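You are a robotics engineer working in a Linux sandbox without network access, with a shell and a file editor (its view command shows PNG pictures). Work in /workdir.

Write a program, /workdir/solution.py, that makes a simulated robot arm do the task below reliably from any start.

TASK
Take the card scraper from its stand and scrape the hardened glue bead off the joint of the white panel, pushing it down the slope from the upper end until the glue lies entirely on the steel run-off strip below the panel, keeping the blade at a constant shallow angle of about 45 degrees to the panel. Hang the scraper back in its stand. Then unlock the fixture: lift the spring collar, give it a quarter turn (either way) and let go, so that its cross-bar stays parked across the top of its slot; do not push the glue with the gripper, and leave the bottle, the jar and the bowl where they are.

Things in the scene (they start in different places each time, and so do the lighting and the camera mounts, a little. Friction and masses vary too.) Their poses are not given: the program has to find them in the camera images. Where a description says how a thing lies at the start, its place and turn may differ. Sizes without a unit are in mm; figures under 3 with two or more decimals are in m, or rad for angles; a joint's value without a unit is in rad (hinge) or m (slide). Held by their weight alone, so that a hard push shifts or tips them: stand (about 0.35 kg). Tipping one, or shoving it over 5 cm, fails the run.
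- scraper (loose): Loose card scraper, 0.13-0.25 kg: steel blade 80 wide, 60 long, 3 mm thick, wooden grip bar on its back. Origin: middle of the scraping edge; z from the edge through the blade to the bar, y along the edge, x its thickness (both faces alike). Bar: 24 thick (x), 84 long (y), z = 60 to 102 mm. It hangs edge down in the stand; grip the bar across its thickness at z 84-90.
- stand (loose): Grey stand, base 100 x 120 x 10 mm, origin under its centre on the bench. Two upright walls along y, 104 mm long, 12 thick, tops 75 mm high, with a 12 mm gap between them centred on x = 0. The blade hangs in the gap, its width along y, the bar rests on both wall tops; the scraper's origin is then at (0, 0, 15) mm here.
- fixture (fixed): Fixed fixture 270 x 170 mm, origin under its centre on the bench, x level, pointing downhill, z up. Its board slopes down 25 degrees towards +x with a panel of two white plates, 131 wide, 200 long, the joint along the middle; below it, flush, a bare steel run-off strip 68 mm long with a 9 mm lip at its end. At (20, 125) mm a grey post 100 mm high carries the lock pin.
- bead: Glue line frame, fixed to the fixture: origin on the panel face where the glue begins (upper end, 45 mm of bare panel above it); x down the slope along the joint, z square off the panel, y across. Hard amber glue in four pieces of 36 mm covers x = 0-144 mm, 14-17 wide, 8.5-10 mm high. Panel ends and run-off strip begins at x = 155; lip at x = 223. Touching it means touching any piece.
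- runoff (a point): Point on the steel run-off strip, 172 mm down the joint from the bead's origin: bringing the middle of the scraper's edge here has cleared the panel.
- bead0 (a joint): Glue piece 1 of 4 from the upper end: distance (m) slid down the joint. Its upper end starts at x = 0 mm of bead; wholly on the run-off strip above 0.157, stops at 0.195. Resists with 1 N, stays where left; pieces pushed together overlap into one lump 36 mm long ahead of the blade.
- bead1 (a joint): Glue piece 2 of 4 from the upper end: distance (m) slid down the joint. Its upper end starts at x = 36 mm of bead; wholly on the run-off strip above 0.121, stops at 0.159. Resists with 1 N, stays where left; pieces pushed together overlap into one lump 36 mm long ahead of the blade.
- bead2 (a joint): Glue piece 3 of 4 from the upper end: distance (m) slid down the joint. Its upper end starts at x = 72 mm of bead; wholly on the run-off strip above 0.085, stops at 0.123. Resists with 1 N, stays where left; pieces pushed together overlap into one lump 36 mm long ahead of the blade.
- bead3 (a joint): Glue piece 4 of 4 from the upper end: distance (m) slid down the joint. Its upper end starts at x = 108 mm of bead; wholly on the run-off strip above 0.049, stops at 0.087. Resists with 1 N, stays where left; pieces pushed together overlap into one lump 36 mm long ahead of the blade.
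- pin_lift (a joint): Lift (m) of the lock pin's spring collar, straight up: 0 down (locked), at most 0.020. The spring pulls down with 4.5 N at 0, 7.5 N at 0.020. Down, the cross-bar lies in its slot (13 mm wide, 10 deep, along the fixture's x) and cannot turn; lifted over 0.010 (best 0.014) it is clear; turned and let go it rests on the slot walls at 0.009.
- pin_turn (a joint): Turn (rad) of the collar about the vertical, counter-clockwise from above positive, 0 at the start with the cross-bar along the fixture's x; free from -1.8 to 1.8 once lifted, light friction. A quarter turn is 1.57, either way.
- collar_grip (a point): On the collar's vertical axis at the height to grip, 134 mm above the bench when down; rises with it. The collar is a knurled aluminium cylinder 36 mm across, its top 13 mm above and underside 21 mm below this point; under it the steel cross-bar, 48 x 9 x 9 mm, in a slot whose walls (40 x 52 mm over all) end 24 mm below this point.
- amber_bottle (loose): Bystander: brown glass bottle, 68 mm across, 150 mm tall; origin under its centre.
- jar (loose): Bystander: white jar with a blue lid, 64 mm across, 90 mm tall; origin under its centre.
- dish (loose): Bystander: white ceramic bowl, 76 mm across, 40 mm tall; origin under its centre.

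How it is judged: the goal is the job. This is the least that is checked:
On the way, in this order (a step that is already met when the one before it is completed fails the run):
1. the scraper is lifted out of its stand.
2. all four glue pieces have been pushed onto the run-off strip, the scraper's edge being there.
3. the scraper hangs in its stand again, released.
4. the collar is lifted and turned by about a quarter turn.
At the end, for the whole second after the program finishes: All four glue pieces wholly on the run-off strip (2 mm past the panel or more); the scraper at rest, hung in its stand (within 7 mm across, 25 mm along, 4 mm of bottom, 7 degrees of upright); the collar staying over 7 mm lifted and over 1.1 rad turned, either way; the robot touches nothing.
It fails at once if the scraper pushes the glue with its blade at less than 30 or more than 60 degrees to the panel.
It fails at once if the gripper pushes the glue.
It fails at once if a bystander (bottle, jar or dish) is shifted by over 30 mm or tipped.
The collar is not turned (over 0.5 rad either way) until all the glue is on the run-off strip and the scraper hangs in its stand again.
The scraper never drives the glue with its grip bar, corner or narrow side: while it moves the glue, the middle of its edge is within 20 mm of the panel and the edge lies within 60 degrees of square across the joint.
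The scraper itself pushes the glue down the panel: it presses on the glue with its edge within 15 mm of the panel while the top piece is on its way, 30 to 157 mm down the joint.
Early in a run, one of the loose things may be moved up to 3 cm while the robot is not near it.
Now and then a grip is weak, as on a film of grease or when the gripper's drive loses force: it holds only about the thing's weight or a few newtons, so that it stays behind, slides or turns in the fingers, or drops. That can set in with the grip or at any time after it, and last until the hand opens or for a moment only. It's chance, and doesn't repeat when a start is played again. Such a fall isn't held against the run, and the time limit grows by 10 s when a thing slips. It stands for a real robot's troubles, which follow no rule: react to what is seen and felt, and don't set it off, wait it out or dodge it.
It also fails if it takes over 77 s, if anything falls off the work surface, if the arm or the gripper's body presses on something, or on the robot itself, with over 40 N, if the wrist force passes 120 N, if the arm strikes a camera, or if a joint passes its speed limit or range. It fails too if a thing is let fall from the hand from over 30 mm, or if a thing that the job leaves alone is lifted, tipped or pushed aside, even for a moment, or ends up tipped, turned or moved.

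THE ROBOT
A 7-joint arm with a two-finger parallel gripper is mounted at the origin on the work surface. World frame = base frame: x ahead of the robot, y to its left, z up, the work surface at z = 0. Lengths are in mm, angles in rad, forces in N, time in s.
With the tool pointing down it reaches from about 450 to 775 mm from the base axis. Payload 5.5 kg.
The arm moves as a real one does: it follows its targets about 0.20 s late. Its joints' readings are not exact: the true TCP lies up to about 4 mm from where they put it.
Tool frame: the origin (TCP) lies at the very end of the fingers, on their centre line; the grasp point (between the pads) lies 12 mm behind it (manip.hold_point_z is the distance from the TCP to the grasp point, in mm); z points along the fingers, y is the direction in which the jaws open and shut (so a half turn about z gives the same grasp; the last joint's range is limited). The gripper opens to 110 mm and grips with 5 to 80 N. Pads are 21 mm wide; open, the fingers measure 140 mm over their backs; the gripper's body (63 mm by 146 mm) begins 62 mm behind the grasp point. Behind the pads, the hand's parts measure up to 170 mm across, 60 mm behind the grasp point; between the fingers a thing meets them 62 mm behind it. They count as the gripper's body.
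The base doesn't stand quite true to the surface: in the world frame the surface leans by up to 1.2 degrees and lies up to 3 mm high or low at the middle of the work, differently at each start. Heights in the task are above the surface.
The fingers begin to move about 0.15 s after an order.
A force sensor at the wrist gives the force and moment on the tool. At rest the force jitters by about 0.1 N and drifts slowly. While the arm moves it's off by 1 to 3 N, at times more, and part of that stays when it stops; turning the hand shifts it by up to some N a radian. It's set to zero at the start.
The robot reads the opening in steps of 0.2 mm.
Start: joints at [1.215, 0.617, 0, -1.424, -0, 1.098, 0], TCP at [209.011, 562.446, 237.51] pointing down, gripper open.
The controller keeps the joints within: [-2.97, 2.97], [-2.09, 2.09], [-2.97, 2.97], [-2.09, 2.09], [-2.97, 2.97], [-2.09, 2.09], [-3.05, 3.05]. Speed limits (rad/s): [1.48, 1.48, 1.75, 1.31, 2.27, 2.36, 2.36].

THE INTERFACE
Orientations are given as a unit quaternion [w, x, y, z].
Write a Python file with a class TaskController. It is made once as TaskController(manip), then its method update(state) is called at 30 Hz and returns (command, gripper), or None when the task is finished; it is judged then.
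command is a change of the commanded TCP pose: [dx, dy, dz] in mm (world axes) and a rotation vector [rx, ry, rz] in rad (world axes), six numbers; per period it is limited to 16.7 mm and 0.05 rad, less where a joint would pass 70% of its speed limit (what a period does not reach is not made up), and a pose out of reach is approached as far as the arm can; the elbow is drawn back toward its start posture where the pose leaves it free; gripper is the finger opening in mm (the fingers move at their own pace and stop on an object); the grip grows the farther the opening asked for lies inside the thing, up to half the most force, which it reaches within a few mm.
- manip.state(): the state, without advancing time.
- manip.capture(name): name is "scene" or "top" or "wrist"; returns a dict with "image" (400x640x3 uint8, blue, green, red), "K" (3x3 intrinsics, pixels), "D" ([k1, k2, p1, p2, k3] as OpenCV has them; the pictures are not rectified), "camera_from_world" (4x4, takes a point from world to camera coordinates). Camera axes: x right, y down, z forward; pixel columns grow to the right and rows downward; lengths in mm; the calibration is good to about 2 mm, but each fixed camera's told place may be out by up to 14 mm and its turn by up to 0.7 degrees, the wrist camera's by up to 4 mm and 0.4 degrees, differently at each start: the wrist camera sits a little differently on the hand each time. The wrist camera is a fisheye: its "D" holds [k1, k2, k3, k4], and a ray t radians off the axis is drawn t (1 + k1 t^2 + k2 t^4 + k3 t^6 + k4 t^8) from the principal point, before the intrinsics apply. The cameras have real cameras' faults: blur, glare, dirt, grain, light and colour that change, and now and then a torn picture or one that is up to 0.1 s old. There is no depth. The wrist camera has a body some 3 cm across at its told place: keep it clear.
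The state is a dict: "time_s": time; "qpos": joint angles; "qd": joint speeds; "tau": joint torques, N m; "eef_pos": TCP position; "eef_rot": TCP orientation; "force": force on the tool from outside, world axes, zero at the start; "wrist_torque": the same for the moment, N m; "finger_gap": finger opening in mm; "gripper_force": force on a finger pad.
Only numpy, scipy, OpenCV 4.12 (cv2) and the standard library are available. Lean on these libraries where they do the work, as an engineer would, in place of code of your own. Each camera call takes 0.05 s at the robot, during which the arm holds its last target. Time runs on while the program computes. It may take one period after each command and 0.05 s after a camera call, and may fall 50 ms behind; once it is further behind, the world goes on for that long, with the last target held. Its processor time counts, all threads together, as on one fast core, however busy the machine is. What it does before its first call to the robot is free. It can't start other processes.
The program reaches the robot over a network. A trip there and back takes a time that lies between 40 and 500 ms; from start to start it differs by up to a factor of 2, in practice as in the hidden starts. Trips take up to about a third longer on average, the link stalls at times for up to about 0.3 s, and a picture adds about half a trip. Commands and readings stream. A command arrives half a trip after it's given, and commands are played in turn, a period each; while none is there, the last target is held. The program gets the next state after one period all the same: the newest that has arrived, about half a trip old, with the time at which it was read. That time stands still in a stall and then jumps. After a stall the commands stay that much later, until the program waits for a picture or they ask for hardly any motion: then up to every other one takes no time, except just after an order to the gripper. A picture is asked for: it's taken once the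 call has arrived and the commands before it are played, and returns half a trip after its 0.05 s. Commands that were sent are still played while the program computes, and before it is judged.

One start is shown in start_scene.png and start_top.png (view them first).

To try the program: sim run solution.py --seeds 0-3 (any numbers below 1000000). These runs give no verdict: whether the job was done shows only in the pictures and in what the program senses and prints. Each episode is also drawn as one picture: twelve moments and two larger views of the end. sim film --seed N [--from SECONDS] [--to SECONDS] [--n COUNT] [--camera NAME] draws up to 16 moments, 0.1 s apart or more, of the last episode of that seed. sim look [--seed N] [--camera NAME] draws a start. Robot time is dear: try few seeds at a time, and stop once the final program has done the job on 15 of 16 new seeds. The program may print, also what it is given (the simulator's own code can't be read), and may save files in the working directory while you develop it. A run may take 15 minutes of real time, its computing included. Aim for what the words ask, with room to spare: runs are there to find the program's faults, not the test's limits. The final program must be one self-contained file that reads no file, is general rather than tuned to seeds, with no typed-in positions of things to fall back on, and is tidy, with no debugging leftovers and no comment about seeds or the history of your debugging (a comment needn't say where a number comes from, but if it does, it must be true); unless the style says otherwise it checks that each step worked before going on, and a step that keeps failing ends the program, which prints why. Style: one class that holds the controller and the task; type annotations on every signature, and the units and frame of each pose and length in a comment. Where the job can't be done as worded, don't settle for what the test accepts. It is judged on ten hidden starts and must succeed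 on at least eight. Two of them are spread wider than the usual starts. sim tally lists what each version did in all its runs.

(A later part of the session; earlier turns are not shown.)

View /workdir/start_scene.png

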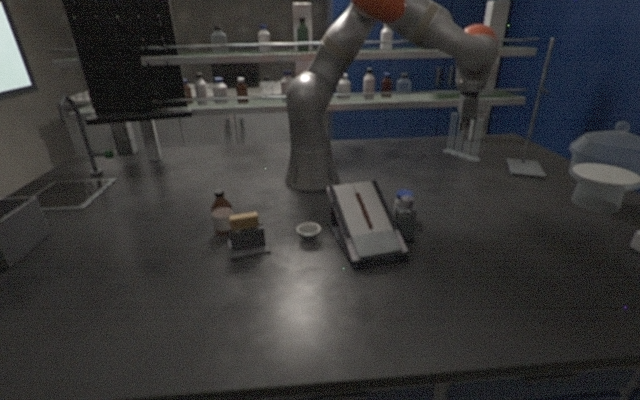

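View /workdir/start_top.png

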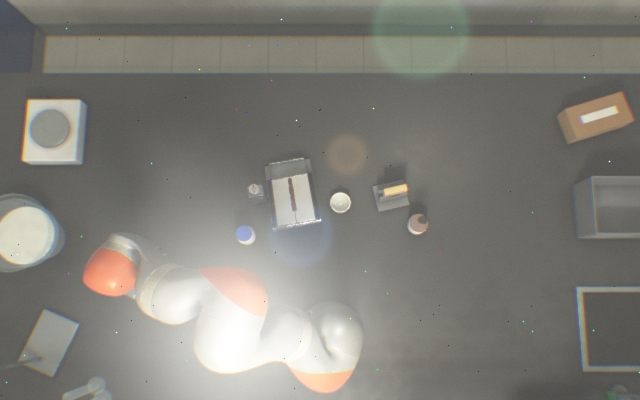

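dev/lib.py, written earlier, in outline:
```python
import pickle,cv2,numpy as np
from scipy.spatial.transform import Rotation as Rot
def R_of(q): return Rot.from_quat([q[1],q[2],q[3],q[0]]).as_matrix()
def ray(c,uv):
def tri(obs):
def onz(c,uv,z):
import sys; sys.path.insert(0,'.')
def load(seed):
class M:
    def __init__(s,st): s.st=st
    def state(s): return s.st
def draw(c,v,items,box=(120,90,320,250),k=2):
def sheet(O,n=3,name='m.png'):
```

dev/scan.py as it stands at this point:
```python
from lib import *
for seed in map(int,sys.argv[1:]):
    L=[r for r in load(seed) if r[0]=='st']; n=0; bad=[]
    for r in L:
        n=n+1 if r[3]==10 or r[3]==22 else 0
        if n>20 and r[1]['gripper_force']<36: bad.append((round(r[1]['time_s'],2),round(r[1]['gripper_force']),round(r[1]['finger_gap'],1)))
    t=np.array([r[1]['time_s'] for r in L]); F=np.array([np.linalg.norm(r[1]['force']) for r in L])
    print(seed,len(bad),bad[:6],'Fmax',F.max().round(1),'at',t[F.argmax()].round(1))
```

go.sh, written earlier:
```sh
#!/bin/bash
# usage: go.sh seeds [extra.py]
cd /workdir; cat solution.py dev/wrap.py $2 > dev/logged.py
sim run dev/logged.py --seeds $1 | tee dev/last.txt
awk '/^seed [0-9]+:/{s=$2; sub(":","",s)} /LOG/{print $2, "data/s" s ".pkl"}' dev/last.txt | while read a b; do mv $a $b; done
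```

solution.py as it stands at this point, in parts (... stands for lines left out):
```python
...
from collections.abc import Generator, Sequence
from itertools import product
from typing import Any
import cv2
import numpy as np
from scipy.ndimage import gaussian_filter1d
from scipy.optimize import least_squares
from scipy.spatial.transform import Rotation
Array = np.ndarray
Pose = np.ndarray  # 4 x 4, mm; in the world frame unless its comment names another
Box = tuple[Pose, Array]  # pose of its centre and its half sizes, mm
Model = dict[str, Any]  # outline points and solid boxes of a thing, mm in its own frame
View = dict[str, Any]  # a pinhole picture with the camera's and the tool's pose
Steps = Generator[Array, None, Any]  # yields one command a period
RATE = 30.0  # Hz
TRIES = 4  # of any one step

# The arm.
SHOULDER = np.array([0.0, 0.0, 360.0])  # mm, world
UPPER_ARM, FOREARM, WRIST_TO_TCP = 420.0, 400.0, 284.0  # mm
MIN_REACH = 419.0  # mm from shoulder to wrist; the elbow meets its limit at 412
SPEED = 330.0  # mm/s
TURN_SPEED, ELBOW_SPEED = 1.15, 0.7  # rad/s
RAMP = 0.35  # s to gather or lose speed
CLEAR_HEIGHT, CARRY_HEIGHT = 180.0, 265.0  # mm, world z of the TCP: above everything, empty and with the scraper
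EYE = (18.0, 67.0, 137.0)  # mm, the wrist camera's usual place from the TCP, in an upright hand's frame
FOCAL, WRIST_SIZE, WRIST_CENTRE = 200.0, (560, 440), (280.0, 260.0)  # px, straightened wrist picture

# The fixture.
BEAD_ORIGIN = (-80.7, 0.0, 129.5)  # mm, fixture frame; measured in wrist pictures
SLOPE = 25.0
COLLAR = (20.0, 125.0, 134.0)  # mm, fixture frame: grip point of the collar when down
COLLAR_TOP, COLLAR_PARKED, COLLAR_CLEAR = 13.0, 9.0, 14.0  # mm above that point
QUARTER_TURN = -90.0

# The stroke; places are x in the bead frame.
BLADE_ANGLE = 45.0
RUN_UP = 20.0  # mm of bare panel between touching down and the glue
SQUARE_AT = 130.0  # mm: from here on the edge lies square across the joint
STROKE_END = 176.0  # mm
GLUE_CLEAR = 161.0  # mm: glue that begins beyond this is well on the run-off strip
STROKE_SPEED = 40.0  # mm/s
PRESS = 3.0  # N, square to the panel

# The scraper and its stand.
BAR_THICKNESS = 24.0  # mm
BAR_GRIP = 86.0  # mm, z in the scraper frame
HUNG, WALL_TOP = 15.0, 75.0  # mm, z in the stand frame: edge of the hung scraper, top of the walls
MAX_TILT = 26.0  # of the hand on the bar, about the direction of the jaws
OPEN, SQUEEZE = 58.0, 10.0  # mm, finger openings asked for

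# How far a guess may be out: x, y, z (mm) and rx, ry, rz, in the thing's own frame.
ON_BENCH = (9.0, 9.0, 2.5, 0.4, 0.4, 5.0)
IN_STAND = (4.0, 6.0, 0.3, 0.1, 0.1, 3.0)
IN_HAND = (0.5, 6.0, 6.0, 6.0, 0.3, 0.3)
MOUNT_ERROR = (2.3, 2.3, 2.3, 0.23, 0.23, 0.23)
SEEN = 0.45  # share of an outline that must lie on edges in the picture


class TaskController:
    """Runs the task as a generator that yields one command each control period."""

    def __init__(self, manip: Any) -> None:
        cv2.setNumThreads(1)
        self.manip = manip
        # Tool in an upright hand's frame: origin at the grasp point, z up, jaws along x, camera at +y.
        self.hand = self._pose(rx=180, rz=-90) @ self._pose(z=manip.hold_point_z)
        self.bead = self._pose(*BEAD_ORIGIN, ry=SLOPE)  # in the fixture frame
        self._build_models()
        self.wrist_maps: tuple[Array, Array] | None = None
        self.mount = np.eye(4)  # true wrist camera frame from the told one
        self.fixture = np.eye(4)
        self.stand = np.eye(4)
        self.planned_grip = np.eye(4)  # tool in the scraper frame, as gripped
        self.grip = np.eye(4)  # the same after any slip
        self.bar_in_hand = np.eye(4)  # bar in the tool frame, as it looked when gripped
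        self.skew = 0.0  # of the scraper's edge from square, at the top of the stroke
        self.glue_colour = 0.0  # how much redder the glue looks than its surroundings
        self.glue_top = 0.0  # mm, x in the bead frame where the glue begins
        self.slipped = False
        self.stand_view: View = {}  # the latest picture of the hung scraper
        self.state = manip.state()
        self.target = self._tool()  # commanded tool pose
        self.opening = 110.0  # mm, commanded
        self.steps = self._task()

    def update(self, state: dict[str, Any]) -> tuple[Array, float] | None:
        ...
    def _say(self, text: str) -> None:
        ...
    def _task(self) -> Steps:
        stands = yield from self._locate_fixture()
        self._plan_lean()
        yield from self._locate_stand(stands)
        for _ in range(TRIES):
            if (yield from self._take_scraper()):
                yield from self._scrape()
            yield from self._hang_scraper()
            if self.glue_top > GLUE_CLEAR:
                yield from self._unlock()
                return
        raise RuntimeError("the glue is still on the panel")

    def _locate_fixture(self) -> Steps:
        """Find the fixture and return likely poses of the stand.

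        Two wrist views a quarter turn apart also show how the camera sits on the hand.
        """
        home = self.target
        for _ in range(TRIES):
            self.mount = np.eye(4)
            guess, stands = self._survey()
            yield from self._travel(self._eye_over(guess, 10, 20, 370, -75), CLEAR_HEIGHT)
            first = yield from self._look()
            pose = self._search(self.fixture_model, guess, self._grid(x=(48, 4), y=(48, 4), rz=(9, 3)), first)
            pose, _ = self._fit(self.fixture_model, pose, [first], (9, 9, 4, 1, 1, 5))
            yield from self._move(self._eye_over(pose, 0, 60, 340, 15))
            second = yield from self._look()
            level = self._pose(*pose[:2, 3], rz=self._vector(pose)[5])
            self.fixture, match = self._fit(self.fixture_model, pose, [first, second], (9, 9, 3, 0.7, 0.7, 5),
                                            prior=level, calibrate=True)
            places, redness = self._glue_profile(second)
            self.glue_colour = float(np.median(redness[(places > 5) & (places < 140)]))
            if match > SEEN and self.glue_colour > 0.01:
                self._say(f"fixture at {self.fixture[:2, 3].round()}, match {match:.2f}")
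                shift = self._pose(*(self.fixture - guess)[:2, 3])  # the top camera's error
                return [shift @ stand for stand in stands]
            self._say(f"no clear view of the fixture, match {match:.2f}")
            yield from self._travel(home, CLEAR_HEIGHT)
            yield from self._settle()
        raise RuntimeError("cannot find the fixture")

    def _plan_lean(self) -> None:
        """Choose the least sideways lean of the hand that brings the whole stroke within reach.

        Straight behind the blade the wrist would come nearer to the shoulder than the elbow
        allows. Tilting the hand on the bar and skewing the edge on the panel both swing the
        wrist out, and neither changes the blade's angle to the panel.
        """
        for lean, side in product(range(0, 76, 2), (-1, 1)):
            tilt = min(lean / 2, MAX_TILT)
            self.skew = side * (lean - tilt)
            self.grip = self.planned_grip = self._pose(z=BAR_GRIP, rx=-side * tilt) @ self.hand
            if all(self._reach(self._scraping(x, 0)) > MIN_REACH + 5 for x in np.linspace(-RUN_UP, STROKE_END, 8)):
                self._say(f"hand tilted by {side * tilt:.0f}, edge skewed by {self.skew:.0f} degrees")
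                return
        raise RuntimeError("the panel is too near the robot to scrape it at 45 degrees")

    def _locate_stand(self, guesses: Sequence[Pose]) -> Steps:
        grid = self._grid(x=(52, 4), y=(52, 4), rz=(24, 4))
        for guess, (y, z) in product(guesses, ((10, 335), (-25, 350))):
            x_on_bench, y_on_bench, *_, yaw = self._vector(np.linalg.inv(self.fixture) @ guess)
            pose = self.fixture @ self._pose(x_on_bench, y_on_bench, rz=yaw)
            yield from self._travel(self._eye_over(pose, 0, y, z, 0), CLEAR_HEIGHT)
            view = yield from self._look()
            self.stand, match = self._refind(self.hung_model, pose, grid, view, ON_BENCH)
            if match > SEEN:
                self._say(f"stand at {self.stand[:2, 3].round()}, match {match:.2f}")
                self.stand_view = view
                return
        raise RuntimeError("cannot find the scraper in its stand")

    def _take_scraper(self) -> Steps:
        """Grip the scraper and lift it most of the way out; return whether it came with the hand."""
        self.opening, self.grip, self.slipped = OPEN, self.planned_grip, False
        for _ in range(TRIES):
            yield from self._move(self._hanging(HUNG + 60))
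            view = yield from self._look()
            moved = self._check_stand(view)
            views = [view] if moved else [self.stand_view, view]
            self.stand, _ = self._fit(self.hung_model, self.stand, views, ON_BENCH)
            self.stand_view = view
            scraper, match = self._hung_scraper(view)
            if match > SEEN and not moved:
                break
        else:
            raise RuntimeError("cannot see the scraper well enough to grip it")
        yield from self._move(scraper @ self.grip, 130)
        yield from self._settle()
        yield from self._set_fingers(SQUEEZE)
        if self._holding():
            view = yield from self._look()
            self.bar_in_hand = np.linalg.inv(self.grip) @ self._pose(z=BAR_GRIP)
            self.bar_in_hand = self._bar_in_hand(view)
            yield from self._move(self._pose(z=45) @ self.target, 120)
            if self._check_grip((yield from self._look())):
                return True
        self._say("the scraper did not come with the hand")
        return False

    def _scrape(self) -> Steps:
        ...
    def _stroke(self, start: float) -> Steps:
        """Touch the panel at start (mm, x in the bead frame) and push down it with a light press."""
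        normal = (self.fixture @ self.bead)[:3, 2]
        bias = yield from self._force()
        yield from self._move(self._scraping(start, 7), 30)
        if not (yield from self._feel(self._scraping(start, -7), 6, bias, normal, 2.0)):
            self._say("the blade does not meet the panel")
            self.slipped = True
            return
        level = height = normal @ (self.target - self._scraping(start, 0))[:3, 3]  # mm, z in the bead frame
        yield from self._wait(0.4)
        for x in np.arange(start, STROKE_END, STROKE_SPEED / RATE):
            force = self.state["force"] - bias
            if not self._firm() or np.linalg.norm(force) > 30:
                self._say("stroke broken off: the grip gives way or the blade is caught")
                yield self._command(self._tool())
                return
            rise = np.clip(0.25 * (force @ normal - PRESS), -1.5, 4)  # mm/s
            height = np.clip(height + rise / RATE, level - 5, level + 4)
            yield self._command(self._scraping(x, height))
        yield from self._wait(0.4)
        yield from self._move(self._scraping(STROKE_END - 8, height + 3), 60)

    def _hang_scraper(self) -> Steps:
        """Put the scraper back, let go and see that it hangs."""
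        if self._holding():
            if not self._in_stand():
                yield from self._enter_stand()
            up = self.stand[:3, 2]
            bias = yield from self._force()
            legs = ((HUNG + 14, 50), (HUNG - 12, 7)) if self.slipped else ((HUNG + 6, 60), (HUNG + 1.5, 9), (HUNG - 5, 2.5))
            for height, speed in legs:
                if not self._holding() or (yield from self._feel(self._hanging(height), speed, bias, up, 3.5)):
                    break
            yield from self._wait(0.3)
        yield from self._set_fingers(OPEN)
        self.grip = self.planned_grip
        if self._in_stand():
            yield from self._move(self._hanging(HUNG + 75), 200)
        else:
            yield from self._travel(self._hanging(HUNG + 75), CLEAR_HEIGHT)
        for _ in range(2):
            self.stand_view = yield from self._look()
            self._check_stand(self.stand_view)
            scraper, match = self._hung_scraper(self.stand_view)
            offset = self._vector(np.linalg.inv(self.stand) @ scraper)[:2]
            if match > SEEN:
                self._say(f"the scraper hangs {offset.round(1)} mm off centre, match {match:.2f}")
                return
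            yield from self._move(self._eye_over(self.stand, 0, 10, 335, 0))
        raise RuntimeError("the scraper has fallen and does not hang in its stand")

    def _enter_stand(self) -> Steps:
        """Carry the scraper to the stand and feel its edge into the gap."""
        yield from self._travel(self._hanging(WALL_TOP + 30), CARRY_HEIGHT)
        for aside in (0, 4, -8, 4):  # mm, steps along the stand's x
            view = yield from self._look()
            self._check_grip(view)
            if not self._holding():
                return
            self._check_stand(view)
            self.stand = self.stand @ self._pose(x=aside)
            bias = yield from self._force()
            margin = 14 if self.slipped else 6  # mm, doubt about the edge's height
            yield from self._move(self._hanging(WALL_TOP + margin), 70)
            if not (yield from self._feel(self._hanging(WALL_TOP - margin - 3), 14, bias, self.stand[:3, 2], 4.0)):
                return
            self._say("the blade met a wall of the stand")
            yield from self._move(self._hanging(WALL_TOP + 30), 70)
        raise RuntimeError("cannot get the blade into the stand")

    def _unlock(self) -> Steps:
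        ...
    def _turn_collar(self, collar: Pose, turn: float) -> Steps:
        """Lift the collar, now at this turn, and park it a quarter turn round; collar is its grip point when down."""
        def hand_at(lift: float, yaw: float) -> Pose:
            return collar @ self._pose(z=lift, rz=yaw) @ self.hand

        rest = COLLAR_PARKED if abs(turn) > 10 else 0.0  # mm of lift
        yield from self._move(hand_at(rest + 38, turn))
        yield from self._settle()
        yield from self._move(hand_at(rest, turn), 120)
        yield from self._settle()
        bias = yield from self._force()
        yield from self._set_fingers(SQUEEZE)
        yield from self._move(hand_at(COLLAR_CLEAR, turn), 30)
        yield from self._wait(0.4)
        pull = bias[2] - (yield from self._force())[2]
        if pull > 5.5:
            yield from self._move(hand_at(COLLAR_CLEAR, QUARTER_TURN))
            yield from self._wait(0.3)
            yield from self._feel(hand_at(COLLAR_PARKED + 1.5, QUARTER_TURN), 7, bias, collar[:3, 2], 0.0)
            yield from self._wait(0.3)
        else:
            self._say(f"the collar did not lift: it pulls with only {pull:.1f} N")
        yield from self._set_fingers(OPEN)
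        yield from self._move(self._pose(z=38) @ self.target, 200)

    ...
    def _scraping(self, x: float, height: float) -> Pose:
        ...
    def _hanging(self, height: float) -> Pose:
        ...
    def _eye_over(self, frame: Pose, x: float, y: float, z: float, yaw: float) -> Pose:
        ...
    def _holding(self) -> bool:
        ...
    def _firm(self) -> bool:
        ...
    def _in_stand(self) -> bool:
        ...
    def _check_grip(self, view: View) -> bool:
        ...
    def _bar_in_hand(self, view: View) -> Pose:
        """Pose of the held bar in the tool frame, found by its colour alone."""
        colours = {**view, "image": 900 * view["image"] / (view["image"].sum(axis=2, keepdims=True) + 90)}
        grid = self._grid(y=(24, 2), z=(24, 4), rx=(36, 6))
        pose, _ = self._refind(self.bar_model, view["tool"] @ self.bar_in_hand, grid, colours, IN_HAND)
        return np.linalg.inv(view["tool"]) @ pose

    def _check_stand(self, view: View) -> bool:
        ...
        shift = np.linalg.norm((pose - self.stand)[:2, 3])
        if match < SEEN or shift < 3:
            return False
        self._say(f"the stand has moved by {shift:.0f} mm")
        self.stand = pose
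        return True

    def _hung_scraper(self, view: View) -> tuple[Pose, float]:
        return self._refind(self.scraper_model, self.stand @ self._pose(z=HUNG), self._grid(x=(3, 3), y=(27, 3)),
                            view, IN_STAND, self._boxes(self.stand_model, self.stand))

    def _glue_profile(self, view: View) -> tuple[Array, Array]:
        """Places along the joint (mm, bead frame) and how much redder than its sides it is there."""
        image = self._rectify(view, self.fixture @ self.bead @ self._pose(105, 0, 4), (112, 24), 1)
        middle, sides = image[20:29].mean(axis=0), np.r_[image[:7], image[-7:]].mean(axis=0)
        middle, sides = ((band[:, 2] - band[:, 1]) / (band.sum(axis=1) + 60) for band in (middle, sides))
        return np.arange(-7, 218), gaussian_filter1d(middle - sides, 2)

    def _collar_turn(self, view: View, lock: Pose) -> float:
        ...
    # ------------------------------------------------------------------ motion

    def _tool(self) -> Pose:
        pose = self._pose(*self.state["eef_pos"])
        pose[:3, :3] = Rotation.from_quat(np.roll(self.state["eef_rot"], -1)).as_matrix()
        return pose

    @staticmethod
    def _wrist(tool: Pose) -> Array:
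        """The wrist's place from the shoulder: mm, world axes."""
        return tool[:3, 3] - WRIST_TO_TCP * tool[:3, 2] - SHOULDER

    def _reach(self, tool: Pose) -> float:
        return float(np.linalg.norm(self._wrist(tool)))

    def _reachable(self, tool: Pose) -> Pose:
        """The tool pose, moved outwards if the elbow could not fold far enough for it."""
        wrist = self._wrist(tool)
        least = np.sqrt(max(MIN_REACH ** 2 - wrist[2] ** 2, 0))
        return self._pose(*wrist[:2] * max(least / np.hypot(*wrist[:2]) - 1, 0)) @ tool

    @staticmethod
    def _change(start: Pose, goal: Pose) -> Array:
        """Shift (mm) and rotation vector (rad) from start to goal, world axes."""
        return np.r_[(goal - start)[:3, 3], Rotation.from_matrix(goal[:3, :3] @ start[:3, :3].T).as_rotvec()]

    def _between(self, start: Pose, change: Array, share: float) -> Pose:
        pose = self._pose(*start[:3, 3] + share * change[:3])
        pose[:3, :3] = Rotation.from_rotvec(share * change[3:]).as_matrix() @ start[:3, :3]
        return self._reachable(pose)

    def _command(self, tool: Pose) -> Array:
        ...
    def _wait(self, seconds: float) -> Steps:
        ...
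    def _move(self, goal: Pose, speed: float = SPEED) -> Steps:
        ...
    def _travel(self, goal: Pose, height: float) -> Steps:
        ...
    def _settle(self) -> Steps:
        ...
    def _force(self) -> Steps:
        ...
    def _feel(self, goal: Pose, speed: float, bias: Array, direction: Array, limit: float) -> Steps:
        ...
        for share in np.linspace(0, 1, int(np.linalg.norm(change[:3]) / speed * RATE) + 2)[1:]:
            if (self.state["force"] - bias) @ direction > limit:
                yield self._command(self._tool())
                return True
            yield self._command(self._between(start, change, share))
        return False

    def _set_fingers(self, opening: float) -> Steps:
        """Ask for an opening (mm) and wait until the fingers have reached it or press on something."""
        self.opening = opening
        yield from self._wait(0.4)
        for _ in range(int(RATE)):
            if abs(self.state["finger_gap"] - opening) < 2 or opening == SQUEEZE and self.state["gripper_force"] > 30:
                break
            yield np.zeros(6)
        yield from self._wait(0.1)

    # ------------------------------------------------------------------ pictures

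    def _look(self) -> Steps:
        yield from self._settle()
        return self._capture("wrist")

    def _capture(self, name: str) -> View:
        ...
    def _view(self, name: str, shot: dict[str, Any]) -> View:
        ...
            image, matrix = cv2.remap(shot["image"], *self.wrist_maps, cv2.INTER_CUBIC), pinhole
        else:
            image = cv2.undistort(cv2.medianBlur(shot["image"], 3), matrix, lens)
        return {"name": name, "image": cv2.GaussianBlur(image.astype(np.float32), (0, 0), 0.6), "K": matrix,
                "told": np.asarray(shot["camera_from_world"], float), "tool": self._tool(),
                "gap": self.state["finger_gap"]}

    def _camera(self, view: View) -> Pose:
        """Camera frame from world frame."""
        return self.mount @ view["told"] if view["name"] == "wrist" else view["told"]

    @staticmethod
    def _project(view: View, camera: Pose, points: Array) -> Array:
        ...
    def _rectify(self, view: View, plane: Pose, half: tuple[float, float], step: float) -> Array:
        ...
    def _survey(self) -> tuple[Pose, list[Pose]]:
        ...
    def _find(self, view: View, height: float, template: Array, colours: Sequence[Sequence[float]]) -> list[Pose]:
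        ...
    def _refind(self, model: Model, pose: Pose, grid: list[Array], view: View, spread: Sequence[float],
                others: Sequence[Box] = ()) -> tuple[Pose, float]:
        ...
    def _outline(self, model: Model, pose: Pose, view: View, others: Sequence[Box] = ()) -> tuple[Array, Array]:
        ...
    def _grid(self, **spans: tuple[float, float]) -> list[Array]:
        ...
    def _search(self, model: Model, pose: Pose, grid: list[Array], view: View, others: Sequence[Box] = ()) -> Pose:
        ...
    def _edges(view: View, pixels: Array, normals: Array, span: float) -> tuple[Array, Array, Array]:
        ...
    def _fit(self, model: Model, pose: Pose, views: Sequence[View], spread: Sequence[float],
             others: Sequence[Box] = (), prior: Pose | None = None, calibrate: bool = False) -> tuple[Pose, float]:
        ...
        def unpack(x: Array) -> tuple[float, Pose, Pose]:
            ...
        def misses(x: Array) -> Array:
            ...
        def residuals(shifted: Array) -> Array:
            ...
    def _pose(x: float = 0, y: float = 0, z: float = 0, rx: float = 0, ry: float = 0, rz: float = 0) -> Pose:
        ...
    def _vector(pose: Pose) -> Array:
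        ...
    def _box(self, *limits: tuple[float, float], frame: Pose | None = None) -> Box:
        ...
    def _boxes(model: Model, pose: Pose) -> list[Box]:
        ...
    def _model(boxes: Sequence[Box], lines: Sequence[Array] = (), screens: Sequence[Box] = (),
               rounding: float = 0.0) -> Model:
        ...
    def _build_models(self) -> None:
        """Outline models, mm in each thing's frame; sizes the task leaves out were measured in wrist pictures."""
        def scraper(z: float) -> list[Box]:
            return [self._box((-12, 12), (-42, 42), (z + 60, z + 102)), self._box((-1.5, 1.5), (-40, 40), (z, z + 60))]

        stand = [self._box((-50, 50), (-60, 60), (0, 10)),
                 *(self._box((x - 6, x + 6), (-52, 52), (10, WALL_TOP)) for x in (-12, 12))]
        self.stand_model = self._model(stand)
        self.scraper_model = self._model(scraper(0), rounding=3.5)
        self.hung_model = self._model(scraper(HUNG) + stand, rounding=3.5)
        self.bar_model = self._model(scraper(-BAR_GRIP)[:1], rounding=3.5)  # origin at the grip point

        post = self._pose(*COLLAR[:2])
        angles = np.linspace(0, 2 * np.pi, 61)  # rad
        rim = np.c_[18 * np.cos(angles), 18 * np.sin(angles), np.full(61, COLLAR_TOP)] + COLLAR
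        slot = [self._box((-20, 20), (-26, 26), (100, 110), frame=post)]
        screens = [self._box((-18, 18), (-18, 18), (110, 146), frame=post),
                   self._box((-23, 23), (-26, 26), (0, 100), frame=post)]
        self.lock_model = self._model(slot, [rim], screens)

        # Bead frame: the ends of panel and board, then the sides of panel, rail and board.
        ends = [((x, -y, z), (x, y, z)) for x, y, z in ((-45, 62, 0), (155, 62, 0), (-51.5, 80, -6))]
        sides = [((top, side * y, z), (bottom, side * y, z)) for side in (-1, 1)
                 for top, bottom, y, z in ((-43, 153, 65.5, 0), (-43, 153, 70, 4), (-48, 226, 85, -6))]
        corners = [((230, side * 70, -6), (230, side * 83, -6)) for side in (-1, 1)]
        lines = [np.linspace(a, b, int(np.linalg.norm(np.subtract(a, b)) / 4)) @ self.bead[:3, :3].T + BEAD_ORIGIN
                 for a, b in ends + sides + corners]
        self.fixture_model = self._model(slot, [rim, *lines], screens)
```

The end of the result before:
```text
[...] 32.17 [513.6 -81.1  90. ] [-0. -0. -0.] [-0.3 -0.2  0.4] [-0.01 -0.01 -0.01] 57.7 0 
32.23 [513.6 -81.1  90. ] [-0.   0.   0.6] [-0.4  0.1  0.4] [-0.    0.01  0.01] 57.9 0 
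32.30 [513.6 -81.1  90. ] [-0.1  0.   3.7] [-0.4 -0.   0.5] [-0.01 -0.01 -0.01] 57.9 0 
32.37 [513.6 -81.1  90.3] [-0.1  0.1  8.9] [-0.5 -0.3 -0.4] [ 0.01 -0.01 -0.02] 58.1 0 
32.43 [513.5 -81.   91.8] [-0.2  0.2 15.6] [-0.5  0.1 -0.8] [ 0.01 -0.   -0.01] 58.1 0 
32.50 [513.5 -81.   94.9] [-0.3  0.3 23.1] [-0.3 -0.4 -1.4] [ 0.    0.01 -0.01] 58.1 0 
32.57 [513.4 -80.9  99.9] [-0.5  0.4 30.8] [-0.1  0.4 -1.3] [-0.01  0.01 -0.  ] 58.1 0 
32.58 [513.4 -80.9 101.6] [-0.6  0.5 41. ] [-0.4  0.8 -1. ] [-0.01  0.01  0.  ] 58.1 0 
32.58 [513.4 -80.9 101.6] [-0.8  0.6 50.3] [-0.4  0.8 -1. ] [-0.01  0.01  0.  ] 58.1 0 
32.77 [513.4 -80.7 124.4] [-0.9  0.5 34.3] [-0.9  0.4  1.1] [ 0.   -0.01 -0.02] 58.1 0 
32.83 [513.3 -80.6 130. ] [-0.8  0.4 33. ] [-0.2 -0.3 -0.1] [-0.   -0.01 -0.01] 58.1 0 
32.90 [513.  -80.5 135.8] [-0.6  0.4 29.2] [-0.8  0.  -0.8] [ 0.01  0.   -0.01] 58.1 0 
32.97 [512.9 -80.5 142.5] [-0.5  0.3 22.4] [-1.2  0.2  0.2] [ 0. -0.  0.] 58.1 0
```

```bash
cd /workdir; cat > dev/t5.py <<'E'
from lib import *
import solution
from itertools import product
L=load(14); c=solution.TaskController(M([r for r in L if r[0]=='st'][0][1]))
g=lambda *r:np.array(list(product(*[np.linspace(a,b,9) for a,b in r])))
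pts=np.vstack([g((-32,32),(-85,85),(-160,-72)),g((-82,-52),(-33,-3),(-152,-122)),g((-11,11),(-30,30),(-72,0))])
for tilt,skew in[(0,0),(13,13),(26,26),(26,48),(0,48),(-13,-13),(-26,-26),(-26,-48),(0,-48)]:
    c.skew=skew; c.grip=c._pose(z=86,rx=-tilt)@c.hand; dc=ds=dp=999
    for x in np.arange(-20,178,4):
        T=c._scraping(x,-3); p=pts@T[:3,:3].T+T[:3,3]
        dc=min(dc,np.linalg.norm(np.maximum(abs(p-[20,125,73])-[26,26,74],0),axis=1).min())
        o=abs(p[:,1])>100
        if o.any(): ds=min(ds,p[o,2].min())
        T=np.linalg.inv(c.bead)@T; dp=min(dp,(pts@T[:3,:3].T+T[:3,3])[:,2].min())
    print(tilt,skew,'post',round(dc),'lowest beside fixture',round(ds),'above panel',round(dp))
for seed in list(range(1,18)):
    L=load(seed); c=solution.TaskController(M([r for r in L if r[0]=='st'][0][1])); V=views(c,L)
    F=[r for r in L if r[0]=='fit']; c.mount=F[-1][7]; c.stand=[r for r in F if r[1]=='hung_model'][-1][6][0]; out=[]
    for i in (4,[r for r in F if r[1]=='scraper_model'][-1][3][0]):
        v=V[i]; col={**v,'image':900*v['image']/(v['image'].sum(2,keepdims=True)+90)}
        p,m=c._hung_scraper(v); q,m2=c._refind(c.bar_model,c.stand@c._pose(z=101),c._grid(x=(3,3),y=(27,3)),col,solution.IN_STAND)
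        q3,m3=c._refind(c.bar_model,c.stand@c._pose(35,0,101),c._grid(x=(3,3),y=(27,3)),col,solution.IN_STAND)
        out+=[c._vector(np.linalg.inv(c.stand)@p)[:2].round(1),f'{m:.2f}',c._vector(np.linalg.inv(c.stand)@q)[:2].round(1),f'{m2:.2f} off {m3:.2f} |']
    print(seed,*out)
E
python3 dev/t5.py
```

```text
0 0 post 73 lowest beside fixture 999 above panel 29
13 13 post 58 lowest beside fixture 218 above panel 27
26 26 post 44 lowest beside fixture 192 above panel 26
26 48 post 44 lowest beside fixture 173 above panel 26
0 48 post 73 lowest beside fixture 198 above panel 29
-13 -13 post 85 lowest beside fixture 277 above panel 27
-26 -26 post 84 lowest beside fixture 192 above panel 26
-26 -48 post 84 lowest beside fixture 173 above panel 26
0 -48 post 73 lowest beside fixture 198 above panel 29
1 [0.3 0.3] 0.72 [ 0.1 -0.1] 0.93 off 0.67 | [0.3 0.6] 0.76 [0.3 0. ] 0.94 off 0.52 |
2 [-0.3 -0.3] 0.97 [-0.2 -0.6] 0.94 off 0.00 | [-0.4 -0.3] 0.88 [-0.2 -1. ] 0.92 off 0.16 |
3 [-0.4 -0.3] 0.78 [-0.2 -0.5] 1.00 off 0.16 | [ 0.4 -0. ] 0.78 [ 0.6 -0.4] 1.00 off 0.47 |
4 [-0.3  0.6] 0.82 [-0.2  0.6] 1.00 off 0.25 | [-0.6  0.4] 0.75 [0.2 0.1] 1.00 off 0.46 |
5 [-0.2  0.5] 0.80 [0.3 0.6] 0.99 off 0.37 | [-0.2  0.3] 0.70 [ 0.3 -0.1] 0.97 off 0.35 |
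6 [-0.1 -5.6] 0.62 [ 0.3 -5.5] 0.98 off 0.54 | [-0.7  0.2] 0.68 [0.1 0.3] 0.98 off 0.53 |
7 [-0.  -0.2] 0.88 [-0.3 -0.2] 1.00 off 0.17 | [-0.3 -0. ] 0.80 [-0.6 -0.1] 1.00 off 0.18 |
8 [-0.3 -0.4] 0.60 [-0.4 -0.7] 0.79 off 0.16 | [-1.1 -0.5] 0.61 [-1.1 -0.9] 0.87 off 0.18 |
9 [0.  0.4] 0.73 [ 0.2 -0.1] 0.93 off 0.00 | [-0.2  0.1] 0.64 [ 0.  -0.1] 0.96 off 0.00 |
10 [-0.9  1.2] 0.56 [0.  0.5] 0.97 off 0.84 | [-0.5  0.7] 0.71 [-0. -0.] 0.94 off 0.61 |
11 [-0.4 -0.1] 0.73 [ 0.2 -0. ] 0.91 off 0.28 | [-0.5 -0.1] 0.92 [0.2 0.4] 0.92 off 0.28 |
12 [-0.6 -5.8] 0.79 [-0.4 -6.6] 1.00 off 0.79 | [0.1 0.1] 0.73 [ 0.1 -0.9] 0.99 off 0.14 |
13 [-0.  -0.3] 0.89 [ 0.1 -0.3] 0.99 off 0.39 | [0.4 0.1] 0.91 [0.6 0. ] 1.00 off 0.24 |
14 [ 0.  -0.3] 0.51 [-0.4 -0.1] 0.82 off 0.17 | [1.  0.4] 0.52 [0.1 0.3] 0.93 off 0.17 |
15 [ 0.2 -1.2] 0.83 [-0.   1.6] 0.88 off 0.51 | [-0.4 -0.4] 0.76 [-0.7  2.5] 0.90 off 0.36 |
16 [-1.6 -3.1] 0.56 [-0.3 -1. ] 0.99 off 0.27 | [-0.8  0.1] 0.69 [0.2 1.7] 1.00 off 0.47 |
17 [ 0.4 -0.1] 0.92 [ 0.7 -0.2] 0.98 off 0.36 | [-0.4 -0.7] 0.92 [-0.1 -0.8] 0.98 off 0.66 |
```

```bash
cd /workdir; python3 - <<'E'
s=open('solution.py').read()
def rep(a,b,n=1):
    global s
    assert s.count(a)==n,(a,s.count(a)); s=s.replace(a,b)
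rep('''        self._plan_lean()
        yield from self._locate_stand(stands)
''','''        yield from self._locate_stand(stands)
        self._plan_lean()
''')
a=s.index('    def _plan_lean'); b=s.index('    def _locate_stand'); c=s.index('    def _take_scraper')
plan='''    def _plan_lean(self) -> None:
        """Choose the least sideways lean of the hand that brings the whole stroke within reach.

        Straight behind the blade the wrist would come nearer to the shoulder than the elbow
        allows. Tilting the hand on the bar and skewing the edge on the panel both swing the
        wrist out, and neither changes the blade's angle to the panel.
        """
        above_stand = self.stand @ self._pose(z=CARRY_HEIGHT - BAR_GRIP)
        farthest = max(MAX_REACH, self._reach(above_stand @ self._pose(z=BAR_GRIP) @ self.hand))
        leans = sorted(product(range(0, MAX_TILT + 1, 3), range(0, MAX_SKEW + 1, 3)), key=np.linalg.norm)
        for (tilt, skew), side in product(leans, (-1, 1)):
            self.skew = side * skew
            self.grip = self.planned_grip = self._pose(z=BAR_GRIP, rx=-side * tilt) @ self.hand
            stroke = (self._scraping(x, 0) for x in np.linspace(-RUN_UP, STROKE_END, 8))
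            if self._reach(above_stand @ self.grip) <= farthest and all(self._reach(at) > MIN_REACH + 5 for at in stroke):
                self._say(f"hand tilted by {side * tilt}, edge skewed by {self.skew} degrees")
                return
        raise RuntimeError("the panel is too near the robot to scrape it at 45 degrees")

'''
s=s[:a]+s[b:c]+plan+s[c:]
rep("SPEED = 330.0  # mm/s\n","MAX_REACH = 790.0  # mm, likewise; the arm is stretched straight at 820\nSPEED = 330.0  # mm/s\n")
rep("MAX_TILT = 26.0  #","MAX_TILT = 27  #")
rep("STROKE_END = 176.0  # mm","MAX_SKEW = 48  # of the edge from square before that\nSTROKE_END = 177.0  # mm")
rep("self.skew = 0.0  #","self.skew = 0  #")
rep("BAR_THICKNESS = 24.0  # mm\n","BAR_THICKNESS = 24.0  # mm\n")
rep("COLLAR_TOP, COLLAR_PARKED","COLLAR_WIDTH = 36.0  # mm\nCOLLAR_TOP, COLLAR_PARKED")
rep("rim = np.c_[18 * np.cos(angles), 18 * np.sin(angles), np.full(61, COLLAR_TOP)] + COLLAR","rim = COLLAR_WIDTH / 2 * np.c_[np.cos(angles), np.sin(angles), np.zeros(61)] + COLLAR + (0, 0, COLLAR_TOP)")
rep("self._eye_over(guess, 10, 20, 370, -75)","self._eye_over(guess, 10, 20, 370, -80)")
rep("self._eye_over(pose, 0, 60, 340, 15)","self._eye_over(pose, 0, 60, 340, 5)")
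# fingers
rep('''        yield from self._set_fingers(SQUEEZE)
        if self._holding''','''        yield from self._close_on(BAR_THICKNESS)
        if self._holding''')
rep("yield from self._set_fingers(SQUEEZE)","yield from self._close_on(COLLAR_WIDTH)")
rep("yield from self._set_fingers(OPEN)","yield from self._let_go()",2)
a=s.index('    def _set_fingers'); b=s.index('    # ------------------------------------------------------------------ pictures')
s=s[:a]+'''    def _close_on(self, width: float) -> Steps:
        """Close the fingers gently on a thing of this width (mm), then squeeze it."""
        for self.opening in np.linspace(width + 8, width, 7):
            yield np.zeros(6)
        self.opening = SQUEEZE
        yield from self._wait(0.3)
        for _ in range(int(0.6 * RATE)):
            if self.state["gripper_force"] > 30:
                return
            yield np.zeros(6)

    def _let_go(self) -> Steps:
        self.opening = OPEN
        for _ in range(int(2 * RATE)):
            if self.state["finger_gap"] > OPEN - 5:
                return
            yield np.zeros(6)
        raise RuntimeError("the fingers do not open")

'''+s[b:]
rep('''        for self.opening in np.linspace(width + 8, width, 7):
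            yield''','''        for opening in np.linspace(width + 8, width, 7):
            self.opening = float(opening)
            yield''')
# colour
rep('''        colours = {**view, "image": 900 * view["image"] / (view["image"].sum(axis=2, keepdims=True) + 90)}
''','')
rep("grid, colours, IN_HAND)","grid, self._colours(view), IN_HAND)")
rep('''    def _camera(self''','''    @staticmethod
    def _colours(view: View) -> View:
        """The view without its light and shade, in which the wooden bar stands out."""
        return {**view, "image": 900 * view["image"] / (view["image"].sum(axis=2, keepdims=True) + 90)}

    def _camera(self''')
a=s.index('    def _hung_scraper'); b=s.index('    def _glue_profile')
s=s[:a]+'''    def _hung_scraper(self, view: View) -> Pose | None:
        """The scraper's pose, if it is seen hanging in the stand."""
        bar, match = self._refind(self.bar_model, self.stand @ self._pose(z=HUNG + BAR_GRIP),
                                  self._grid(x=(3, 3), y=(27, 3)), self._colours(view), IN_STAND)
        across = (np.linalg.inv(self.stand) @ bar)[0, 3]  # mm, stand frame
        return bar @ self._pose(z=-BAR_GRIP) if match > BAR_SEEN and abs(across) < 7 else None

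'''+s[b:]
rep("SEEN = 0.45  # share of an outline that must lie on edges in the picture","SEEN, BAR_SEEN = 0.42, 0.6  # share of an outline that must lie on edges of the picture, or of its colours")
rep('''            scraper, match = self._hung_scraper(view)
            if match > SEEN and not moved:''','''            scraper = self._hung_scraper(view)
            if scraper is not None and not moved:''')
rep('''        for _ in range(TRIES):
            yield from self._move(self._hanging(HUNG + 60))''','''        for attempt in range(TRIES):
            yield from self._move(self._hanging(HUNG + 65 + 15 * attempt))''')
a=s.index('''        if self._in_stand():
            yield from self._move(self._hanging(HUNG + 75), 200)'''); b=s.index('    def _enter_stand')
s=s[:a]+'''        if not self._in_stand():
            yield from self._travel(self._hanging(HUNG + 65), CLEAR_HEIGHT)
        for place in (self._hanging(HUNG + 65), self._eye_over(self.stand, 0, 10, 335, 0)):
            yield from self._move(place, 200)
            self.stand_view = yield from self._look()
            self._check_stand(self.stand_view)
            scraper = self._hung_scraper(self.stand_view)
            if scraper is not None:
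                offset = (np.linalg.inv(self.stand) @ scraper)[:2, 3]  # mm, stand frame
                self._say(f"the scraper hangs {offset.round(1)} mm off centre")
                return
        raise RuntimeError("the scraper has fallen and does not hang in its stand")

'''+s[b:]
rep('''        yield from self._move(self._scraping(start, 7), 30)
        if not (yield from self._feel(self._scraping(start, -7), 6, bias, normal, 2.0)):
''','''        for height, speed in ((7, 15), (-7, 6)):  # mm, mm/s
            if (yield from self._feel(self._scraping(start, height), speed, bias, normal, 2.0)):
                break
        else:
''')
rep('''        for x in np.arange(start, STROKE_END, STROKE_SPEED / RATE):''','''        end = STROKE_END - level  # a blade that has slid down in the fingers also lies that much farther ahead
        for x in np.arange(start, end, STROKE_SPEED / RATE):''')
rep("self._scraping(STROKE_END - 8, height + 3)","self._scraping(end - 8, height + 3)")
open('solution.py','w').write(s)
E
dev/go.sh 18-25 | grep -v drawn; python3 dev/scan.py $(seq 18 25)
```

```text
seed 18: ran (48.25 s, 1.21 s of it while the program computed)
  peaks (forces smoothed over 0.04 s; joint_speed as a share of its limit): {'wrist_N': 12.16, 'joint_speed': 0.47}
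      5.3 s  fixture at [561. 211.], match 0.57
      7.6 s  stand at [ 616. -152.], match 0.77
      7.6 s  hand tilted by 0, edge skewed by 0 degrees
     26.4 s  the glue begins at 174 mm
     35.0 s  the scraper hangs [0.1 0. ] mm off centre
     46.9 s  the collar is turned by -92 degrees
seed 19: ran (48.9 s, 0.9 s of it while the program computed)
  peaks (forces smoothed over 0.04 s; joint_speed as a share of its limit): {'wrist_N': 16.2, 'joint_speed': 0.48}
      4.6 s  fixture at [475. 265.], match 0.68
      7.0 s  stand at [ 626. -143.], match 0.73
      7.0 s  hand tilted by 0, edge skewed by 0 degrees
     26.5 s  the glue begins at 179 mm
     35.4 s  the scraper hangs [-0.4  0. ] mm off centre
     47.6 s  the collar is turned by -90 degrees
seed 20: ran (48.4 s, 1.1 s of it while the program computed)
  peaks (forces smoothed over 0.04 s; joint_speed as a share of its limit): {'wrist_N': 11.21, 'joint_speed': 0.56}
      5.1 s  fixture at [610. 205.], match 0.72
      7.6 s  stand at [ 554. -233.], match 0.63
      7.6 s  hand tilted by 0, edge skewed by 0 degrees
     25.9 s  the glue begins at 177 mm
     34.6 s  the scraper hangs [0.4 0.1] mm off centre
     47.1 s  the collar is turned by -90 degrees
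seed 21: ran (46.77 s, 0.82 s of it while the program computed)
  peaks (forces smoothed over 0.04 s; joint_speed as a share of its limit): {'wrist_N': 14.12, 'joint_speed': 0.62}
      5.6 s  fixture at [ 530. -135.], match 0.72
      7.2 s  stand at [562. 126.], match 0.78
      7.2 s  hand tilted by -15, edge skewed by -24 degrees
     25.5 s  the glue begins at 177 mm
     34.2 s  the scraper hangs [ 0.  -0.1] mm off centre
     45.4 s  the collar is turned by -90 degrees
seed 22: ran (48.61 s, 0.88 s of it while the program computed)
  peaks (forces smoothed over 0.04 s; joint_speed as a share of its limit): {'wrist_N': 8.8, 'joint_speed': 0.5}
      5.4 s  fixture at [546. 107.], match 0.72
      7.7 s  stand at [ 659. -171.], match 0.73
      7.7 s  hand tilted by 9, edge skewed by 21 degrees
     27.1 s  the glue begins at 179 mm
     35.4 s  the scraper hangs [0.3 0.1] mm off centre
     47.3 s  the collar is turned by -90 degrees
seed 23: ran (14.29 s, 0.95 s of it while the program computed)
  peaks (forces smoothed over 0.04 s; joint_speed as a share of its limit): {'wrist_N': 3.26, 'joint_speed': 0.47}
      6.0 s  fixture at [ 603. -229.], match 0.63
      8.8 s  stand at [609. 258.], match 0.65
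      8.8 s  hand tilted by 0, edge skewed by 0 degrees
     12.8 s  giving up: cannot see the scraper well enough to grip it
seed 24: ran (12.52 s, 0.93 s of it while the program computed)
  peaks (forces smoothed over 0.04 s; joint_speed as a share of its limit): {'wrist_N': 2.01, 'joint_speed': 0.48}
      4.6 s  fixture at [527. 272.], match 0.67
      6.9 s  stand at [577. -77.], match 0.74
      6.9 s  hand tilted by 0, edge skewed by 3 degrees
     11.1 s  giving up: cannot see the scraper well enough to grip it
seed 25: ran (48.7 s, 0.86 s of it while the program computed)
  peaks (forces smoothed over 0.04 s; joint_speed as a share of its limit): {'wrist_N': 15.38, 'joint_speed': 0.45}
      5.7 s  fixture at [ 631. -154.], match 0.71
      7.7 s  stand at [487. 138.], match 0.83
      7.7 s  hand tilted by 0, edge skewed by 0 degrees
     25.9 s  the glue begins at 176 mm
     35.5 s  the scraper hangs [-0.4 -0.3] mm off centre
     47.4 s  the collar is turned by -90 degrees
8 run
18 0 [] Fmax 13.5 at 43.6
19 0 [] Fmax 18.0 at 41.0
20 0 [] Fmax 11.1 at 43.3
21 0 [] Fmax 15.7 at 38.8
22 0 [] Fmax 14.0 at 40.6
23 0 [] Fmax 3.7 at 3.2
24 0 [] Fmax 3.2 at 6.2
25 0 [] Fmax 17.2 at 33.6
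```

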